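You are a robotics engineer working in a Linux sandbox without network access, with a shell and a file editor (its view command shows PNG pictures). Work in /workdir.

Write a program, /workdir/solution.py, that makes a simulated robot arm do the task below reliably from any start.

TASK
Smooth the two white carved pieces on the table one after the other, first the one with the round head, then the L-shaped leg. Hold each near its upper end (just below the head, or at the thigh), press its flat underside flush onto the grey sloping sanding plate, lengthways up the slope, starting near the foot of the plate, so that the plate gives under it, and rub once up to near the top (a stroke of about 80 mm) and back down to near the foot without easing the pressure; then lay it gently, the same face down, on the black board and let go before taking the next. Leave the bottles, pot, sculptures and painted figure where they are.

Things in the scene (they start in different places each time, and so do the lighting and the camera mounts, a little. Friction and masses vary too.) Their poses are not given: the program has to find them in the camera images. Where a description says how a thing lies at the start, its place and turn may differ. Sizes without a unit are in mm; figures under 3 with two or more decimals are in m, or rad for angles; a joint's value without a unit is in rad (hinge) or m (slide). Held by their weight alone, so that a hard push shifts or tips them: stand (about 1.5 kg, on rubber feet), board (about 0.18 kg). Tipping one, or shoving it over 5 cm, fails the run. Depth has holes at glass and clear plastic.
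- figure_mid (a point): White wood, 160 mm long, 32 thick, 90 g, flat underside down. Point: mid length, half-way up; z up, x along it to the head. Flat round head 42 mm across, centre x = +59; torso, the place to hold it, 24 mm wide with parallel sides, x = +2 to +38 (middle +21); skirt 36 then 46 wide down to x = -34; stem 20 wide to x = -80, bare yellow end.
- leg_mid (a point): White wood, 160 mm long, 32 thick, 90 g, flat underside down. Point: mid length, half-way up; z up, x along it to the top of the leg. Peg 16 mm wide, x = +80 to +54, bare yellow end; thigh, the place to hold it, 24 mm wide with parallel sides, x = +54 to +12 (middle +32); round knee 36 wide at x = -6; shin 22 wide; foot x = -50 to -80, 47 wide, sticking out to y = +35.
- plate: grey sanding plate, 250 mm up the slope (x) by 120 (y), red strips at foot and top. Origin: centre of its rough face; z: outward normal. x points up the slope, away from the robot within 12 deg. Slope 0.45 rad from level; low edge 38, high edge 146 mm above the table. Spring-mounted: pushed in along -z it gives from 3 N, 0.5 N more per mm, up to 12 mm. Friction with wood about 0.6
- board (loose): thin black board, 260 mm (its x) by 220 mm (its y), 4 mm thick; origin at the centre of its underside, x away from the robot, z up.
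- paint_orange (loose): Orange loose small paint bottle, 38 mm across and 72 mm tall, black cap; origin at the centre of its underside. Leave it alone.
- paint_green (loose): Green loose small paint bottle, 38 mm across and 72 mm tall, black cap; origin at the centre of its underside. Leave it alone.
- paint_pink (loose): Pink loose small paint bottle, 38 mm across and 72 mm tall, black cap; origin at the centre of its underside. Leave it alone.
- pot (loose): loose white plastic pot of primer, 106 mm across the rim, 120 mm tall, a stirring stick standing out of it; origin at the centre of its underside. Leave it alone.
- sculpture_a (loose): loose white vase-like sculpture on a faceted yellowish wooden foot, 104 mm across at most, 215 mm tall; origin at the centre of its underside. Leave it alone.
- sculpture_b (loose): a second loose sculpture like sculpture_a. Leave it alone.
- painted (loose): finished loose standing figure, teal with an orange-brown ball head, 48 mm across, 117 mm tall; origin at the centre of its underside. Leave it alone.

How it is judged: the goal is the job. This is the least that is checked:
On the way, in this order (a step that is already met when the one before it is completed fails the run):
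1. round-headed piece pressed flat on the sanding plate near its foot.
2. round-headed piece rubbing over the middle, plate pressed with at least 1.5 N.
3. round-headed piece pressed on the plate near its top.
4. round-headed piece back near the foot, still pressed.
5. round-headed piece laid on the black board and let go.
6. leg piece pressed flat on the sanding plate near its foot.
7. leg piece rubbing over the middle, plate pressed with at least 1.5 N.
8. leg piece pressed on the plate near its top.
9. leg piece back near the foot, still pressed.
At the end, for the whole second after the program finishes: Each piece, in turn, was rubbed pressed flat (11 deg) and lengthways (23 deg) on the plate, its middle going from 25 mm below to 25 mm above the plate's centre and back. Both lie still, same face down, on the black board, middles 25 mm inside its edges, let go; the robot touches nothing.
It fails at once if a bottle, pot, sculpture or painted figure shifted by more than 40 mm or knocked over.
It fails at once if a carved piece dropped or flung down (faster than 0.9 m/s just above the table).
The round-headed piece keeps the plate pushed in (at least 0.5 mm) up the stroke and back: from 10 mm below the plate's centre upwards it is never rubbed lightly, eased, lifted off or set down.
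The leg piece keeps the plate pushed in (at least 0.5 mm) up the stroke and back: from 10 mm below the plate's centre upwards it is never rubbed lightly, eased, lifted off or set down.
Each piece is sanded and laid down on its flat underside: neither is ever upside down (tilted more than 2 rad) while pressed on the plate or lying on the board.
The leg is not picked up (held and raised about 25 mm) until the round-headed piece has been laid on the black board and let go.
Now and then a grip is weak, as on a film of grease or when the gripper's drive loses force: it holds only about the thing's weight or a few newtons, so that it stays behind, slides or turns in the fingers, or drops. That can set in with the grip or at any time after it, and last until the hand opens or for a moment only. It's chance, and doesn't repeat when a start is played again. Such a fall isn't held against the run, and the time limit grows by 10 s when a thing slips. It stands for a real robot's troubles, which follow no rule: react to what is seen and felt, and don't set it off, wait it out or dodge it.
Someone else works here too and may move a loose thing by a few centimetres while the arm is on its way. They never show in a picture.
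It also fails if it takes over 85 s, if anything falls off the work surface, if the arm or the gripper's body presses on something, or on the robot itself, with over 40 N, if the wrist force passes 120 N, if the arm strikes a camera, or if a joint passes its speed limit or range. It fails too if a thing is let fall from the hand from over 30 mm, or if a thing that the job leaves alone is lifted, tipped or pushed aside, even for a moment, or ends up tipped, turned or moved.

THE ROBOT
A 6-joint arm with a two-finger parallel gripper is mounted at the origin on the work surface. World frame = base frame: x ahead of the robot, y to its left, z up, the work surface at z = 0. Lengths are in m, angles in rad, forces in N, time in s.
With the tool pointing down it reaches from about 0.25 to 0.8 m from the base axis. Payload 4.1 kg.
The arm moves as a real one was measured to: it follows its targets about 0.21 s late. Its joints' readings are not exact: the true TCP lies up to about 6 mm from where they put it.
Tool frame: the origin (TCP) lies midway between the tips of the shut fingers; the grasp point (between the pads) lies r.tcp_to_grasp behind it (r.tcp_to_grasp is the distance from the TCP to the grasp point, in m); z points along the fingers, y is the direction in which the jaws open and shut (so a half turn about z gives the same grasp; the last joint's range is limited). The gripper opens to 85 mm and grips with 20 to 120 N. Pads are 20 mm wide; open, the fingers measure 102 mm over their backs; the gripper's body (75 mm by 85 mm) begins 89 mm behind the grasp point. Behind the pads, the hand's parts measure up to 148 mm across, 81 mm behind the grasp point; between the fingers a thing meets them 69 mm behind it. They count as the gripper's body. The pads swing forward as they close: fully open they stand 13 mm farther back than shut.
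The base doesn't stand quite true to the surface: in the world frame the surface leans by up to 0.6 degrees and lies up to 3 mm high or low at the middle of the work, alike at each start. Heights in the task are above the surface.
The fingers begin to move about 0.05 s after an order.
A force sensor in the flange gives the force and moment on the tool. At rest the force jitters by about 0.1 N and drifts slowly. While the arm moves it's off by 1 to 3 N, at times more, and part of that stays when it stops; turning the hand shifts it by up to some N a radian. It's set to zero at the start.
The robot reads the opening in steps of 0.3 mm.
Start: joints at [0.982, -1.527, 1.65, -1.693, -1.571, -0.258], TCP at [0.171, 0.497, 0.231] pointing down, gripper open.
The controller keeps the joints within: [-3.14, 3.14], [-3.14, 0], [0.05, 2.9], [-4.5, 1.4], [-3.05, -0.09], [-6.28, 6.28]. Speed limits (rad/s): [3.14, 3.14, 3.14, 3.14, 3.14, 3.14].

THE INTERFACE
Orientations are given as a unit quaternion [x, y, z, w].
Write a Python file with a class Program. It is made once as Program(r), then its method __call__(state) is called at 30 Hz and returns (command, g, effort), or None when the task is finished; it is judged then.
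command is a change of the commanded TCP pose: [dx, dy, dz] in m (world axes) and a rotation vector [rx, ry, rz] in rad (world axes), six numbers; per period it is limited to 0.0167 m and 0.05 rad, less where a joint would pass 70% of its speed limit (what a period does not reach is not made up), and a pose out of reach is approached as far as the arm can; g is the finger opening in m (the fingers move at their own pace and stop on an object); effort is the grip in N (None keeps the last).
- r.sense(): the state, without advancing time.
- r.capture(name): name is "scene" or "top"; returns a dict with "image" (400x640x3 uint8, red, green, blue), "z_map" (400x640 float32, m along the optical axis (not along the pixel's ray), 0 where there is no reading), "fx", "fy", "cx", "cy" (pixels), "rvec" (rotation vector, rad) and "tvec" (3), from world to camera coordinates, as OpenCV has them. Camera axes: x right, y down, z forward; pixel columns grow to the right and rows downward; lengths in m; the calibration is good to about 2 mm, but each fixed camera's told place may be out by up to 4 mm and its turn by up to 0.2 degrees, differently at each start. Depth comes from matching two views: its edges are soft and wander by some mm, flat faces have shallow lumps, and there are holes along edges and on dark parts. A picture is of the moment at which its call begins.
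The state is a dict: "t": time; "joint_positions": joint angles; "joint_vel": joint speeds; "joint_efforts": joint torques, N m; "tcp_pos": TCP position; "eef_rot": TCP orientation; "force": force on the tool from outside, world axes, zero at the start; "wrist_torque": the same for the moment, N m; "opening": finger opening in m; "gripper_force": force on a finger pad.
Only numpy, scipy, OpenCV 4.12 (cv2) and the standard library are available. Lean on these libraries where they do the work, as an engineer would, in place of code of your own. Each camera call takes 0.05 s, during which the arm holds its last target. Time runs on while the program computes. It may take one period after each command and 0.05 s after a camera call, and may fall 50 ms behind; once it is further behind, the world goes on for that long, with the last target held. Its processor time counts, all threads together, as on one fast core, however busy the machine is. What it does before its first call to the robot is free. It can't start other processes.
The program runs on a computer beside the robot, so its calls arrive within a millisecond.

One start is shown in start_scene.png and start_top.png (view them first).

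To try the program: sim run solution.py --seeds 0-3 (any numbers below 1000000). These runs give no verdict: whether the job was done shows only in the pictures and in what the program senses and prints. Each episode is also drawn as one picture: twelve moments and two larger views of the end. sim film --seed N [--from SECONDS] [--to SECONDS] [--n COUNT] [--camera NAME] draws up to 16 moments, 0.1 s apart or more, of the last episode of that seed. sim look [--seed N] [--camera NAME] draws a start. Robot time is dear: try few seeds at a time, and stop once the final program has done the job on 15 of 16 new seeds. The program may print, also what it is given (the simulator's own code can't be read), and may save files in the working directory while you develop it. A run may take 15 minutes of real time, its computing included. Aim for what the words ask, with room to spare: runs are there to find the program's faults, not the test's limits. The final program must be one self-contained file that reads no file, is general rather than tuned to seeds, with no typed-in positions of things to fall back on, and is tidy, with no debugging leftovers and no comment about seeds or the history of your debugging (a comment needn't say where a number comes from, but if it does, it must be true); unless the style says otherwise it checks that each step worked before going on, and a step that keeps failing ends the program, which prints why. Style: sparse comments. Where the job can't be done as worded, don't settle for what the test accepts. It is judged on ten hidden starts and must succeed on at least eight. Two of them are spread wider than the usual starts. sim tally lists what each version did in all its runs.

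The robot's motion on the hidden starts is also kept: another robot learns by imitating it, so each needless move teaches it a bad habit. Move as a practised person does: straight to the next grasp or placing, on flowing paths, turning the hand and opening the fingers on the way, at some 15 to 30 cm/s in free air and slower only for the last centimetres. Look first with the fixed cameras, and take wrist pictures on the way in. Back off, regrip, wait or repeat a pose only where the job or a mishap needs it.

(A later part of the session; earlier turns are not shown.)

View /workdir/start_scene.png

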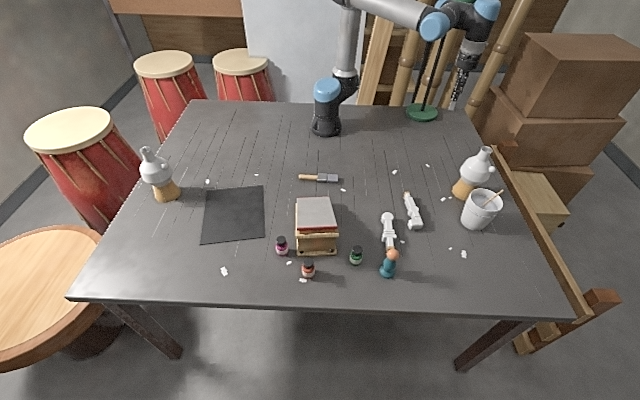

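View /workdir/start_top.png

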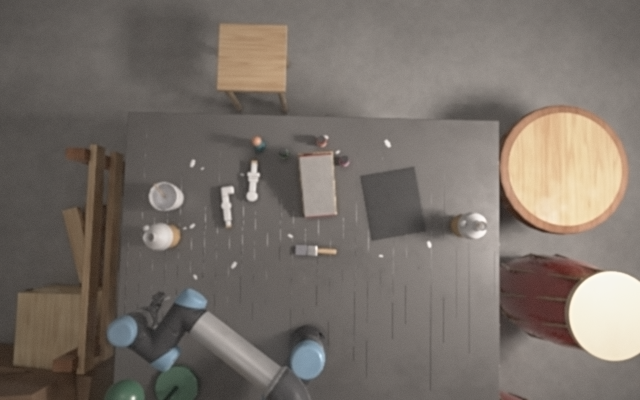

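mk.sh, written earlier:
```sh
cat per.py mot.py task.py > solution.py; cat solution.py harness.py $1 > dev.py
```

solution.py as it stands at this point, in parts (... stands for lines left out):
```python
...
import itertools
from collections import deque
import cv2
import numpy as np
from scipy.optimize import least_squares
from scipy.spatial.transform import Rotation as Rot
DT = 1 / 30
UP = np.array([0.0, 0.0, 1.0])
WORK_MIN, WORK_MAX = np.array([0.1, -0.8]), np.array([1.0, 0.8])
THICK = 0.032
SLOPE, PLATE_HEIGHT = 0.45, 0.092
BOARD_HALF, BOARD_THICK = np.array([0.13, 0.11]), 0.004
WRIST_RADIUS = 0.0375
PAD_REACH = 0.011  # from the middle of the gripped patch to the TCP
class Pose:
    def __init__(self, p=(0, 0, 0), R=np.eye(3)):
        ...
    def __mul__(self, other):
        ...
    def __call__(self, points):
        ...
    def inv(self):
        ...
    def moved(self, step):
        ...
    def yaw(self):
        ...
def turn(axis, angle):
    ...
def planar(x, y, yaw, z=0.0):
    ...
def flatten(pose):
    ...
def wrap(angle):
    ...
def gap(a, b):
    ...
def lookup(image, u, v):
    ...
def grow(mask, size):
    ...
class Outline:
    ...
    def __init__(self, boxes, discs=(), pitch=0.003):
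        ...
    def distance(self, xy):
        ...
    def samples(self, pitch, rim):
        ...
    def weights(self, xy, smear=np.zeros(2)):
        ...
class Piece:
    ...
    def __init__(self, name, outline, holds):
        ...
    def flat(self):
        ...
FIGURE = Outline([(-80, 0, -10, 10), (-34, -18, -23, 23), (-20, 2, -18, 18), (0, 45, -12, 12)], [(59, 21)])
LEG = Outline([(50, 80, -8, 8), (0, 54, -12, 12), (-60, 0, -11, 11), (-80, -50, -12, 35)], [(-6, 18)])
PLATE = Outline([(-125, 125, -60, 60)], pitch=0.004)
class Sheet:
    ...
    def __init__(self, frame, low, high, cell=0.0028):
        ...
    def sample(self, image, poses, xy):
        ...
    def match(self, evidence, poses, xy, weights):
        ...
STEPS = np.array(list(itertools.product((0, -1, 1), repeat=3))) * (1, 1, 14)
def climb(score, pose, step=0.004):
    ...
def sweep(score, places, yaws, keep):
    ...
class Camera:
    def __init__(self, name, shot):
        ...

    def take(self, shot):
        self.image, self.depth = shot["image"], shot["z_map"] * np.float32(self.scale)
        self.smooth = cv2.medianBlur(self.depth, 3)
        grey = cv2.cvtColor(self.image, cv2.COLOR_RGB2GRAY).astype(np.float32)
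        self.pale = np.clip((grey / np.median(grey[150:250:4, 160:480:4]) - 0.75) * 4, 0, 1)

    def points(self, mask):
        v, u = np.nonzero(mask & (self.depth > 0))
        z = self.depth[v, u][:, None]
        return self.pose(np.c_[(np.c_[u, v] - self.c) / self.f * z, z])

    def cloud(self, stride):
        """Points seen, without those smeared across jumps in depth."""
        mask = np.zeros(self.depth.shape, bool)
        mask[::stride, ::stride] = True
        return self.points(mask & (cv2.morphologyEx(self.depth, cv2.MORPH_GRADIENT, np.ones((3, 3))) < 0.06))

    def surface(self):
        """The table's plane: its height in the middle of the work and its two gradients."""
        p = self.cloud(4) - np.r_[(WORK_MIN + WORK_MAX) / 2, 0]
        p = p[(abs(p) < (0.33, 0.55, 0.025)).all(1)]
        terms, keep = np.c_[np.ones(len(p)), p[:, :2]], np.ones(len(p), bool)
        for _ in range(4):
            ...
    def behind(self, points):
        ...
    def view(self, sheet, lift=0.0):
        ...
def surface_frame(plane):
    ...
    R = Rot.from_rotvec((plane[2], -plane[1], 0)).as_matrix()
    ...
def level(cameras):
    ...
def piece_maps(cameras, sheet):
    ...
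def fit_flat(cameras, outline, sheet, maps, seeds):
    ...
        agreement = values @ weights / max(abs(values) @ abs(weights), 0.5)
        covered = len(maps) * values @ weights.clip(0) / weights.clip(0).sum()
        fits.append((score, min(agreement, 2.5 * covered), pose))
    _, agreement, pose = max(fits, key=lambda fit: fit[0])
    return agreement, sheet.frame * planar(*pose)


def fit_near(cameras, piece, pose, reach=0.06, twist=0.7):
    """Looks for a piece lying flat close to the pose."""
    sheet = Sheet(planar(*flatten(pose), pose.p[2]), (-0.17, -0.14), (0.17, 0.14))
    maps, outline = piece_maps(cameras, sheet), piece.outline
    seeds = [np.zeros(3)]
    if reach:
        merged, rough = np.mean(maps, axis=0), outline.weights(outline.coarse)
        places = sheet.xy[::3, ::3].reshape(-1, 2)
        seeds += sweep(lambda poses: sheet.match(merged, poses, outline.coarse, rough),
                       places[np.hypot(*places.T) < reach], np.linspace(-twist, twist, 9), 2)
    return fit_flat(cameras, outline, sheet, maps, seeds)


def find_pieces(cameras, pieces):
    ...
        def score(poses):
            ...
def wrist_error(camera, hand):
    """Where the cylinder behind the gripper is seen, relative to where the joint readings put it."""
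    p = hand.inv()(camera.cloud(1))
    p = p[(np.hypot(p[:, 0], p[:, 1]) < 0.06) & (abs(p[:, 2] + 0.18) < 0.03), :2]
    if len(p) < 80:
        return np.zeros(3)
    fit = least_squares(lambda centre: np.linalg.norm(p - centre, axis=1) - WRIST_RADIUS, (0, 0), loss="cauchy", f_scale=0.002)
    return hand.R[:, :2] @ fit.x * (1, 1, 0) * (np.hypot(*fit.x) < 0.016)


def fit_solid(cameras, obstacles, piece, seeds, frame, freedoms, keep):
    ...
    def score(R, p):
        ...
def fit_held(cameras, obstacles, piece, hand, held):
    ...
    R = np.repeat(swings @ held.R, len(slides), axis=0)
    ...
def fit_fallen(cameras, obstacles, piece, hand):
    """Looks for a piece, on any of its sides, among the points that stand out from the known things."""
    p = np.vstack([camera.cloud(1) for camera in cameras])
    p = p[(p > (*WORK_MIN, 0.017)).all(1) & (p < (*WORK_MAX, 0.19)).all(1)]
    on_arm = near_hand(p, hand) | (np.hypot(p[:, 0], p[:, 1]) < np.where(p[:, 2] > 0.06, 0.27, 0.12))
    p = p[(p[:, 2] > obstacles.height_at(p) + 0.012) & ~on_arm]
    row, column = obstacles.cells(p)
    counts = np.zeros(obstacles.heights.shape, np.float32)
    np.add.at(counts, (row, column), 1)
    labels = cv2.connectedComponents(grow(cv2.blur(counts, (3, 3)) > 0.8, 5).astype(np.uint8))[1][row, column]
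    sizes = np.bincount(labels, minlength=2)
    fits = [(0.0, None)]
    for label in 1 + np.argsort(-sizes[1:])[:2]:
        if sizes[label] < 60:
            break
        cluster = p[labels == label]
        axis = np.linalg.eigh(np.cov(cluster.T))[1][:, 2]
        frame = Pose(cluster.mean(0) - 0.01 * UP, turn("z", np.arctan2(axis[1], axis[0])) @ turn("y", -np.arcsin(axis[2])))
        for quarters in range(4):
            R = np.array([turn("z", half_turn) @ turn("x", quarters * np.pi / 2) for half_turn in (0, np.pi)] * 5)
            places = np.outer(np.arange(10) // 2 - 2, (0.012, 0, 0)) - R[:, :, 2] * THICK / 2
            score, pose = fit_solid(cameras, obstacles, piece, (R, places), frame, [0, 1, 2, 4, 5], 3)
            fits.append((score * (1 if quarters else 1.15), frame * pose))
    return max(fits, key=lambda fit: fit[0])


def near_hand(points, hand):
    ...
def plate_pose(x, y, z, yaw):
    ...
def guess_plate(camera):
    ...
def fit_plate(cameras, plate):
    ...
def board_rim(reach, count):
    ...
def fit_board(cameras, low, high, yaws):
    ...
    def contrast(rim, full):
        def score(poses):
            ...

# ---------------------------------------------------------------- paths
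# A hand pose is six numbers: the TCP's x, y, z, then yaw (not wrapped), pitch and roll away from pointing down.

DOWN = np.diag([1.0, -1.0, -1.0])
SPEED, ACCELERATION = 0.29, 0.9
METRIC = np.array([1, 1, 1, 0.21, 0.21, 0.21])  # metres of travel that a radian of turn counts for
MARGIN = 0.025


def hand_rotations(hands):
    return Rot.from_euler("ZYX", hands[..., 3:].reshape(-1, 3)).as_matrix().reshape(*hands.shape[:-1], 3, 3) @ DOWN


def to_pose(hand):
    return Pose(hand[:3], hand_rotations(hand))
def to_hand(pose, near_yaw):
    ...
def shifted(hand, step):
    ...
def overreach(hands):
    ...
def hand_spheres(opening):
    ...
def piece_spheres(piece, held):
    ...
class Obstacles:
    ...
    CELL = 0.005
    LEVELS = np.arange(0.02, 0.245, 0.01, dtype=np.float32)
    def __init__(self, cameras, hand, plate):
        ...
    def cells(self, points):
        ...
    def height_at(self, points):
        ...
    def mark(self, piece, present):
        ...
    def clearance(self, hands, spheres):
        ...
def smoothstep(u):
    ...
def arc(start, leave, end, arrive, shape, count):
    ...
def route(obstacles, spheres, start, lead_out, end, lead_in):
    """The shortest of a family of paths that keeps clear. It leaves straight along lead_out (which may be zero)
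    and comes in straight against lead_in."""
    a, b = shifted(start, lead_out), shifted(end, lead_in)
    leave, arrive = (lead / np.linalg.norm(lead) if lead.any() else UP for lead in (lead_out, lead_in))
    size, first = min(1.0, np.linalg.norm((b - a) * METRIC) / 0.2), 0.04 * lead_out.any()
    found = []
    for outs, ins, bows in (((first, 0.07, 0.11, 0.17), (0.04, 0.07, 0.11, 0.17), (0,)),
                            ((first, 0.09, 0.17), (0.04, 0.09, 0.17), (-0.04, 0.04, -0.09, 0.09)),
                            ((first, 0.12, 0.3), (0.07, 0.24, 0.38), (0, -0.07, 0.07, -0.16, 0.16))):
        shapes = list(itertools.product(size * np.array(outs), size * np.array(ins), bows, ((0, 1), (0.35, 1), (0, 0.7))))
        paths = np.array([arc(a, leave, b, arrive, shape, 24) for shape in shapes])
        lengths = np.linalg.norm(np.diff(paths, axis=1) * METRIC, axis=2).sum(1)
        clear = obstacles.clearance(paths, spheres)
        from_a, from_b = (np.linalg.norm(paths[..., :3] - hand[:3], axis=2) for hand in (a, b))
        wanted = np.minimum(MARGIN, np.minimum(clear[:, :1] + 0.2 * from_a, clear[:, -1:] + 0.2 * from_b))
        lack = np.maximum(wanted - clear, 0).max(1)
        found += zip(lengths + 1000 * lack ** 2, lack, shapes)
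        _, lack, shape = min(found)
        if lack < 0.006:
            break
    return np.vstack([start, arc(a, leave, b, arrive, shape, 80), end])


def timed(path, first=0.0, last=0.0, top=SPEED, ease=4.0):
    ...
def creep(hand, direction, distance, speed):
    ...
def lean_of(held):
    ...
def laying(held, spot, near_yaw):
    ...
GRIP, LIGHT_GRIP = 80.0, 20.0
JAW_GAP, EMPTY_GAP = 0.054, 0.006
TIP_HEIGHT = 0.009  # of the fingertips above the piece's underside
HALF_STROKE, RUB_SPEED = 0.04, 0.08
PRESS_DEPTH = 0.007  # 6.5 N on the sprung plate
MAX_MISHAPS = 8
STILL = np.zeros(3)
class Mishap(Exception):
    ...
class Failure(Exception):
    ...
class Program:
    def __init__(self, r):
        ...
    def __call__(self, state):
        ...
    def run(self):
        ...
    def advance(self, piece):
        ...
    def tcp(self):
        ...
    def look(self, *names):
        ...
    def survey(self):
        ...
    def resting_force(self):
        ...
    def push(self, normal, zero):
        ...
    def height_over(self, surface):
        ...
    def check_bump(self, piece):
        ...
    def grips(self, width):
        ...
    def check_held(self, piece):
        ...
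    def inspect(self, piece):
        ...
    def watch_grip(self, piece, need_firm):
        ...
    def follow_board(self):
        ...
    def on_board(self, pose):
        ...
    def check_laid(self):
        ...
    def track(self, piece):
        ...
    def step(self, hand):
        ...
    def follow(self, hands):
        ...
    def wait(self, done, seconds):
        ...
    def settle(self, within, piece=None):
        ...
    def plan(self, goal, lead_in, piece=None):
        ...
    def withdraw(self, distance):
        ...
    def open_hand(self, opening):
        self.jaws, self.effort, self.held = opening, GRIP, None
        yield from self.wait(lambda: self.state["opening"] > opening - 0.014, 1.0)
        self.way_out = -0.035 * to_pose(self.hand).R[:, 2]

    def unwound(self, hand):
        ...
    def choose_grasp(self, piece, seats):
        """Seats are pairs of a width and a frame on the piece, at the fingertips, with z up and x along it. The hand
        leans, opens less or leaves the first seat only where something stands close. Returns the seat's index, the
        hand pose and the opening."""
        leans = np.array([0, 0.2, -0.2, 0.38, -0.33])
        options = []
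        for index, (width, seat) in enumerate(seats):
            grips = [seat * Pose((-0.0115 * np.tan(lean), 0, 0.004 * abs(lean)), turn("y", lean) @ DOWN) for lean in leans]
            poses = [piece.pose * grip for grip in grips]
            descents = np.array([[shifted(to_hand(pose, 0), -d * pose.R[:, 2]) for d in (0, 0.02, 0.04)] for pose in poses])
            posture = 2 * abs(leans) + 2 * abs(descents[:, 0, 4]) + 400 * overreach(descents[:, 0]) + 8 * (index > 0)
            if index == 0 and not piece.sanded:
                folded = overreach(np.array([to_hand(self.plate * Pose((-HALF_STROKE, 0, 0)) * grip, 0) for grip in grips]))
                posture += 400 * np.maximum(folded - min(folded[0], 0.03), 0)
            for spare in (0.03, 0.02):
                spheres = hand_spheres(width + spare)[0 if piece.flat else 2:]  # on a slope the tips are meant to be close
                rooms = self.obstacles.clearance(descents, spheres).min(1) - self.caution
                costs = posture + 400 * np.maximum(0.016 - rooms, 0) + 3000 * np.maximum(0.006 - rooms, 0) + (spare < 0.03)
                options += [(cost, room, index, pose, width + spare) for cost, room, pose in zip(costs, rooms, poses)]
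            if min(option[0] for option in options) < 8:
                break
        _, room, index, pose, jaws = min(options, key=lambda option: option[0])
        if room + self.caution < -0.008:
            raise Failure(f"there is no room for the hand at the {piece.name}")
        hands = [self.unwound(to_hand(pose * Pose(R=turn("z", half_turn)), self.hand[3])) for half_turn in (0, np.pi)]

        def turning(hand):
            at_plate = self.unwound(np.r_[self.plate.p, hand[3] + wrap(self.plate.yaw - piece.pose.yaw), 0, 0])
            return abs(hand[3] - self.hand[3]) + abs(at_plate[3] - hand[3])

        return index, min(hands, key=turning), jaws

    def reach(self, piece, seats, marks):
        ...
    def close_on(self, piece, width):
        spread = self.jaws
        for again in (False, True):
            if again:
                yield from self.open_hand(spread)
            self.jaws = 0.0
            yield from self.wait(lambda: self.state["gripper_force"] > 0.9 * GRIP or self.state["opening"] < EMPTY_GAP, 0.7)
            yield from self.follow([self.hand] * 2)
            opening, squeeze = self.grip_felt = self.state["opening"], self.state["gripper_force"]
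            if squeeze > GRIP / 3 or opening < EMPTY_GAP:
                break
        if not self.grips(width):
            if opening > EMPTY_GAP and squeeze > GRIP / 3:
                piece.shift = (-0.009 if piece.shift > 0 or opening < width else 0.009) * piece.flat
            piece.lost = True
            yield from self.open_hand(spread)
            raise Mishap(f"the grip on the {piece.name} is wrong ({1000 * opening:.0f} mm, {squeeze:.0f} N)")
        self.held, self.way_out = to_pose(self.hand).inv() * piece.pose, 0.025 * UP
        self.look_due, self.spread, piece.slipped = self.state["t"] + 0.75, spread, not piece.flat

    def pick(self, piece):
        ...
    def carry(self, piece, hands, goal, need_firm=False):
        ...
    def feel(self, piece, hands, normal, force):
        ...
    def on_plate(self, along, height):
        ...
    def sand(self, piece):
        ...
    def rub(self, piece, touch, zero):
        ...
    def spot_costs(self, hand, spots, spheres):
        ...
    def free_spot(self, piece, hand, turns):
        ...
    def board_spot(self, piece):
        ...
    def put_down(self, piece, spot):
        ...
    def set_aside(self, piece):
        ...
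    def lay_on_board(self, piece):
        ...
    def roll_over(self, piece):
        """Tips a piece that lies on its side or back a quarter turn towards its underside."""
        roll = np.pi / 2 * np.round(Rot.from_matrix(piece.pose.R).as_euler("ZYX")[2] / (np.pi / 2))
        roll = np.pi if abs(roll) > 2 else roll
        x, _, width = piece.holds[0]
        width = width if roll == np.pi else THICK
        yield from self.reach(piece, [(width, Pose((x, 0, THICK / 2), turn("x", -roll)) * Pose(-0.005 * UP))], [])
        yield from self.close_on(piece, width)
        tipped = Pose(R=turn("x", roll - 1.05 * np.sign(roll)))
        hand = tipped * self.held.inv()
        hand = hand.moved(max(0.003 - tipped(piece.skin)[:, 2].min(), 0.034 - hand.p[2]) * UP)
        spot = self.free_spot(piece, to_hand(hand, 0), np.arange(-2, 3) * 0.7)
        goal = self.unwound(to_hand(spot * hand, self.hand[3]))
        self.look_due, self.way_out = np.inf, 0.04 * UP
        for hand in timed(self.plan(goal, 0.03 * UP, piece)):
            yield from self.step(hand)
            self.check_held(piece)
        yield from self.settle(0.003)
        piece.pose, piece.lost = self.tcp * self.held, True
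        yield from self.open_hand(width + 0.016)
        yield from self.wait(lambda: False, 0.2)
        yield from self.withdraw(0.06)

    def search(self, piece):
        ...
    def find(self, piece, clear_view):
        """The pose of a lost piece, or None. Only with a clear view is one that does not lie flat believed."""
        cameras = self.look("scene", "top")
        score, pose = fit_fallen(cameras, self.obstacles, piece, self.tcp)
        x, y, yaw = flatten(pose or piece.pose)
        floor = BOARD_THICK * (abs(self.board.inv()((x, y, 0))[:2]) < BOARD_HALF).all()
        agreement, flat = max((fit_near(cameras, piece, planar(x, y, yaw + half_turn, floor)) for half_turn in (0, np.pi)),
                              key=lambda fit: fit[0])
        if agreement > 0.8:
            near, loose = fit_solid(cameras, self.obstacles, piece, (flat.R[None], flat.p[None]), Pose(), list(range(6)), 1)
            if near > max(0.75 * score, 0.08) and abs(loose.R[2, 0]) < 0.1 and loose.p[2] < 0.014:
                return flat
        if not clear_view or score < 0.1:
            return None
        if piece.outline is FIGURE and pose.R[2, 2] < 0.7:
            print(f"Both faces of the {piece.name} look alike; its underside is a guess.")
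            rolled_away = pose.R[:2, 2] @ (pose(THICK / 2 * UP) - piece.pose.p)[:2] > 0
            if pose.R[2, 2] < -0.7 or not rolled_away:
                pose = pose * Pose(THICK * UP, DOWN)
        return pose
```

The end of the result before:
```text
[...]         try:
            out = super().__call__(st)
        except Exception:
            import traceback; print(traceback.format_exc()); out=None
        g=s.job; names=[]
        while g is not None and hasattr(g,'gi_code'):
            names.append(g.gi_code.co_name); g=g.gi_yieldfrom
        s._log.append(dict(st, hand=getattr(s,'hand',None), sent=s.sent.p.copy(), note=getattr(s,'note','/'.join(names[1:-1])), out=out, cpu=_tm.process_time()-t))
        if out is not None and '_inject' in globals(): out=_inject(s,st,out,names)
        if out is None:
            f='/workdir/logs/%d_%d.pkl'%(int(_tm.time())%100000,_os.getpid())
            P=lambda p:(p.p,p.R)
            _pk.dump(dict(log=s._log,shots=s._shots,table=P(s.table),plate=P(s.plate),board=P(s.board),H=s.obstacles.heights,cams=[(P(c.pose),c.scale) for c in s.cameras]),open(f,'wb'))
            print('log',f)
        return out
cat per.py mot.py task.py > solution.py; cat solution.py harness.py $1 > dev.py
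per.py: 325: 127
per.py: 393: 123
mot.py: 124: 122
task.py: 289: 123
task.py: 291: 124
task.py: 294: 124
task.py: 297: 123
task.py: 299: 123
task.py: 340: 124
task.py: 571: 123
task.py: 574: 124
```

```bash
cd /workdir && python3 - <<'E'
import re
def sub(f,a,b):
    s=open(f).read(); assert s.count(a)==1,(f,a,s.count(a)); open(f,'w').write(s.replace(a,b))
sub('per.py','''    fit = least_squares(lambda centre: np.linalg.norm(p - centre, axis=1) - WRIST_RADIUS, (0, 0), loss="cauchy", f_scale=0.002)
''','''    fit = least_squares(lambda centre: np.linalg.norm(p - centre, axis=1) - WRIST_RADIUS, (0, 0),
                        loss="cauchy", f_scale=0.002)
''')
sub('per.py','''        frame = Pose(cluster.mean(0) - 0.01 * UP, turn("z", np.arctan2(axis[1], axis[0])) @ turn("y", -np.arcsin(axis[2])))
''','''        along = turn("z", np.arctan2(axis[1], axis[0])) @ turn("y", -np.arcsin(axis[2]))
        frame = Pose(cluster.mean(0) - 0.01 * UP, along)
''')
sub('per.py','''    def points(self, mask):
        v, u = np.nonzero(mask & (self.depth > 0))
        z = self.depth[v, u][:, None]
        return self.pose(np.c_[(np.c_[u, v] - self.c) / self.f * z, z])

    def cloud(self, stride):
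        """Points seen, without those smeared across jumps in depth."""
        mask = np.zeros(self.depth.shape, bool)
        mask[::stride, ::stride] = True
        return self.points(mask & (cv2.morphologyEx(self.depth, cv2.MORPH_GRADIENT, np.ones((3, 3))) < 0.06))
''','''    def cloud(self, stride):
        """Points seen, without those smeared across jumps in depth."""
        good = (self.depth > 0) & (cv2.morphologyEx(self.depth, cv2.MORPH_GRADIENT, np.ones((3, 3))) < 0.06)
        v, u = stride * np.array(np.nonzero(good[::stride, ::stride]))
        z = self.depth[v, u][:, None]
        return self.pose(np.c_[(np.c_[u, v] - self.c) / self.f * z, z])
''')
sub('per.py','def fit_near(cameras, piece, pose, reach=0.06, twist=0.7):','def fit_near(cameras, piece, pose, reach=0.06):')
sub('per.py','np.linspace(-twist, twist, 9)','np.linspace(-0.7, 0.7, 9)')
sub('mot.py','''        shapes = list(itertools.product(size * np.array(outs), size * np.array(ins), bows, ((0, 1), (0.35, 1), (0, 0.7))))
''','''        shapes = list(itertools.product(size * np.array(outs), size * np.array(ins), bows, TURN_SPANS))
''')
sub('mot.py','''MARGIN = 0.025
''','''MARGIN = 0.025
TURN_SPANS = ((0, 1), (0.35, 1), (0, 0.7))  # parts of a path over which the hand may do its turning
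''')
sub('task.py','''            grips = [seat * Pose((-0.0115 * np.tan(lean), 0, 0.004 * abs(lean)), turn("y", lean) @ DOWN) for lean in leans]
            poses = [piece.pose * grip for grip in grips]
            descents = np.array([[shifted(to_hand(pose, 0), -d * pose.R[:, 2]) for d in (0, 0.02, 0.04)] for pose in poses])
''','''            grips = [seat * Pose((-0.0115 * np.tan(a), 0, 0.004 * abs(a)), turn("y", a) @ DOWN) for a in leans]
            poses = [piece.pose * grip for grip in grips]
            descents = np.array([[to_hand(pose * Pose(-d * UP), 0) for d in (0, 0.02, 0.04)] for pose in poses])
''')
sub('task.py','''                folded = overreach(np.array([to_hand(self.plate * Pose((-HALF_STROKE, 0, 0)) * grip, 0) for grip in grips]))
''','''                foot = self.plate * Pose((-HALF_STROKE, 0, 0))
                folded = overreach(np.array([to_hand(foot * grip, 0) for grip in grips]))
''')
sub('task.py','''                spheres = hand_spheres(width + spare)[0 if piece.flat else 2:]  # on a slope the tips are meant to be close
''','''                spheres = hand_spheres(width + spare)[0 if piece.flat else 2:]  # on a slope the tips have to come close
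''')
sub('task.py','''                costs = posture + 400 * np.maximum(0.016 - rooms, 0) + 3000 * np.maximum(0.006 - rooms, 0) + (spare < 0.03)
''','''                crowding = 400 * np.maximum(0.016 - rooms, 0) + 3000 * np.maximum(0.006 - rooms, 0)
                costs = posture + crowding + (spare < 0.03)
''')
sub('task.py','''            yield from self.wait(lambda: self.state["gripper_force"] > 0.9 * GRIP or self.state["opening"] < EMPTY_GAP, 0.7)
''','''            yield from self.wait(
                lambda: self.state["gripper_force"] > 0.9 * GRIP or self.state["opening"] < EMPTY_GAP, 0.7)
''')
sub('task.py','''        agreement, flat = max((fit_near(cameras, piece, planar(x, y, yaw + half_turn, floor)) for half_turn in (0, np.pi)),
                              key=lambda fit: fit[0])
''','''        fits = [fit_near(cameras, piece, planar(x, y, yaw + half_turn, floor)) for half_turn in (0, np.pi)]
        agreement, flat = max(fits, key=lambda fit: fit[0])
''')
sub('task.py','''            near, loose = fit_solid(cameras, self.obstacles, piece, (flat.R[None], flat.p[None]), Pose(), list(range(6)), 1)
''','''            seed = flat.R[None], flat.p[None]
            near, loose = fit_solid(cameras, self.obstacles, piece, seed, Pose(), list(range(6)), 1)
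''')
sub('task.py','yield from self.wait(lambda: False, 0.2)','yield from self.follow([self.hand] * 6)')
E
grep -n "\.points(" *.py | head; sh mk.sh; awk 'length>120{print FILENAME": "FNR": "length}' solution.py; python3 -m pyflakes solution.py 2>&1 | head; sim run dev.py --seeds 13-13
```

```text
dev.py:204:        return self.points(mask & (cv2.morphologyEx(self.depth, cv2.MORPH_GRADIENT, np.ones((3, 3))) < 0.06))
solution.py:204:        return self.points(mask & (cv2.morphologyEx(self.depth, cv2.MORPH_GRADIENT, np.ones((3, 3))) < 0.06))
seed 13: ran (36.78 s, 0.64 s of it while the program computed)
  peaks (forces smoothed over 0.04 s; joint_speed as a share of its limit): {'wrist_N': 13.65, 'joint_speed': 0.37}; upsets: ['figure was moved 32 mm at 2.1 s']
  printed:
      grasp 0 pitch 0.00 jaws 0.054 clear 0.017
      t=2.7 moved [-17.4 -25.9   0.4]
      grasp 1 pitch 0.00 jaws 0.050 clear 0.024
      t=6.1 release at 1.0
      t=6.9 find False (array([537., 141.,   0.]), array([-28.,   0.,   0.]))
      grasp 0 pitch 0.00 jaws 0.054 clear 0.045
      t=10.8 touch 1.4
      rub F 5.2..7.2 x -36 42 -27
      t=16.3 release at 4.5
      grasp 2 pitch 0.00 jaws 0.077 clear 0.029
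      laid 0.97 [3.5 4.8 1.6] on board [  3. -40.] from yaw -0.49
      t=22.9 release at 1.0
      t=23.6 find False (array([504., 417.,   0.]), array([117.,   0.,   0.]))
      grasp 0 pitch 0.00 jaws 0.054 clear 0.029
      t=29.3 touch 0.1
      rub F 4.7..7.7 x -37 41 -28
      t=34.6 release at 3.7
      laid 0.98 [2.1 5.8 0.4] on board [ 2. 51.] from yaw 2.04
    Both pieces are sanded and lie on the board.
    log /workdir/logs/27941_5577.pkl
seed 13 drawn, picture: /workdir/pics/film_51_13.png
1 run
```

View /workdir/pics/film_51_13.png

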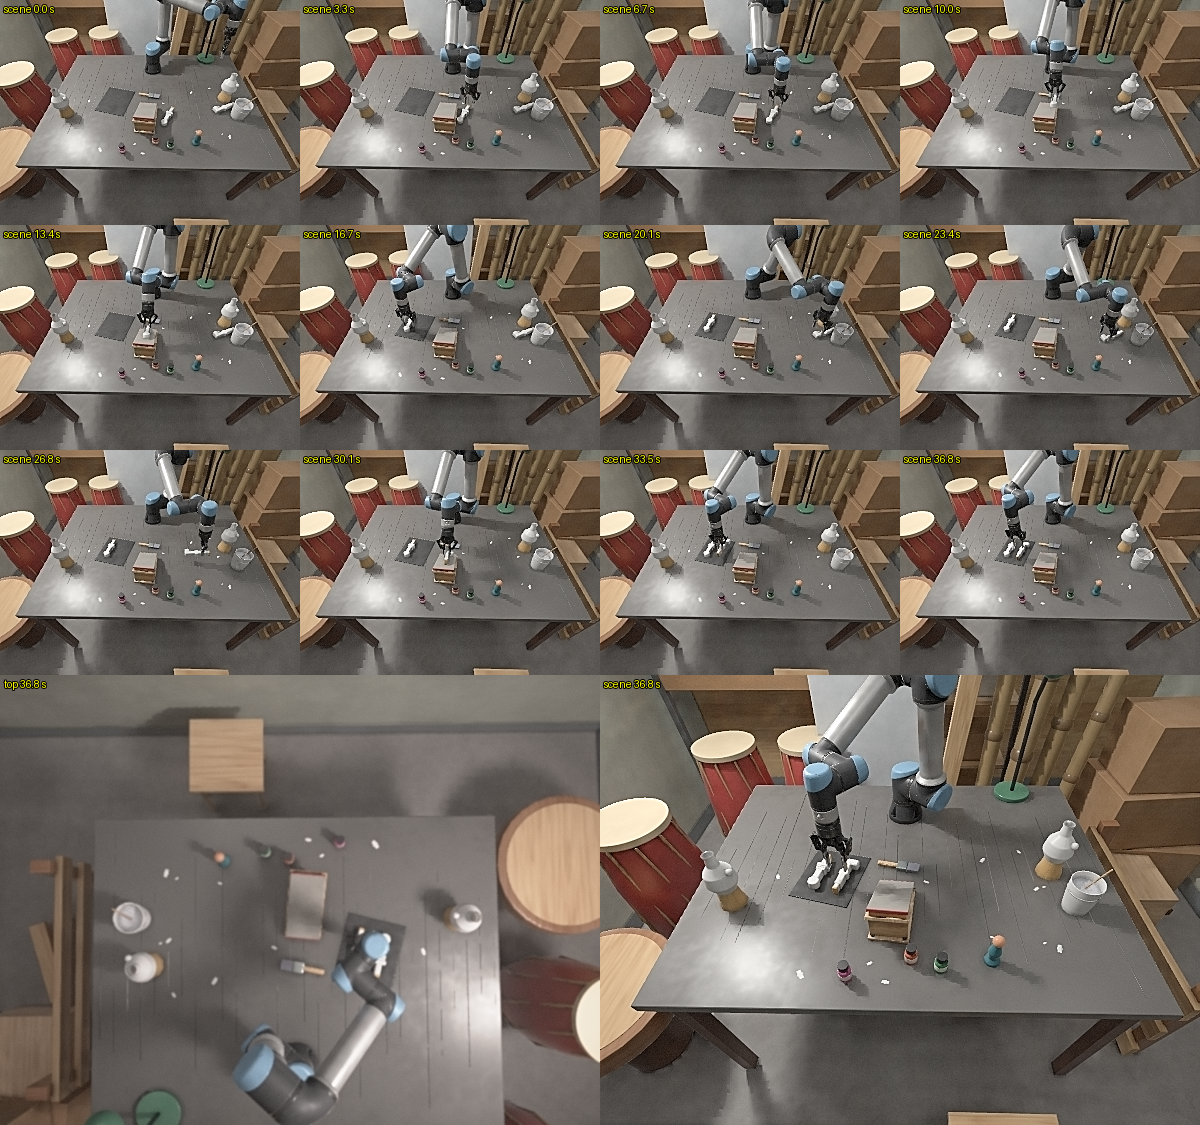

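```bash
cd /workdir && grep -c "\.points(" solution.py; md5sum solution.py; sim run solution.py --seeds 100-103
```

```text
0
d3ea49b8b9062751e38f53218737127a  solution.py
seed 100: ran (26.25 s, 0.37 s of it while the program computed)
  peaks (forces smoothed over 0.04 s; joint_speed as a share of its limit): {'wrist_N': 16.17, 'joint_speed': 0.43}
  printed:
    Both pieces are sanded and lie on the board.
seed 101: ran (26.77 s, 0.38 s of it while the program computed)
  peaks (forces smoothed over 0.04 s; joint_speed as a share of its limit): {'wrist_N': 17.06, 'joint_speed': 0.45}
  printed:
    Both pieces are sanded and lie on the board.
seed 102: ran (26.91 s, 0.38 s of it while the program computed)
  peaks (forces smoothed over 0.04 s; joint_speed as a share of its limit): {'wrist_N': 13.04, 'joint_speed': 0.55}; upsets: ['figure was moved 26 mm at 1.8 s']
  printed:
    Both pieces are sanded and lie on the board.
seed 103: ran (33.07 s, 0.49 s of it while the program computed)
  peaks (forces smoothed over 0.04 s; joint_speed as a share of its limit): {'wrist_N': 13.04, 'joint_speed': 0.42}; upsets: ['figure was moved 18 mm at 2.3 s']
  printed:
    18.8 s: the grip gave way.
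    Both pieces are sanded and lie on the board.
seed 100 drawn, picture: /workdir/pics/film_55_100.png
seed 101 drawn, picture: /workdir/pics/film_55_101.png
seed 102 drawn, picture: /workdir/pics/film_55_102.png
seed 103 drawn, picture: /workdir/pics/film_55_103.png
4 run
```

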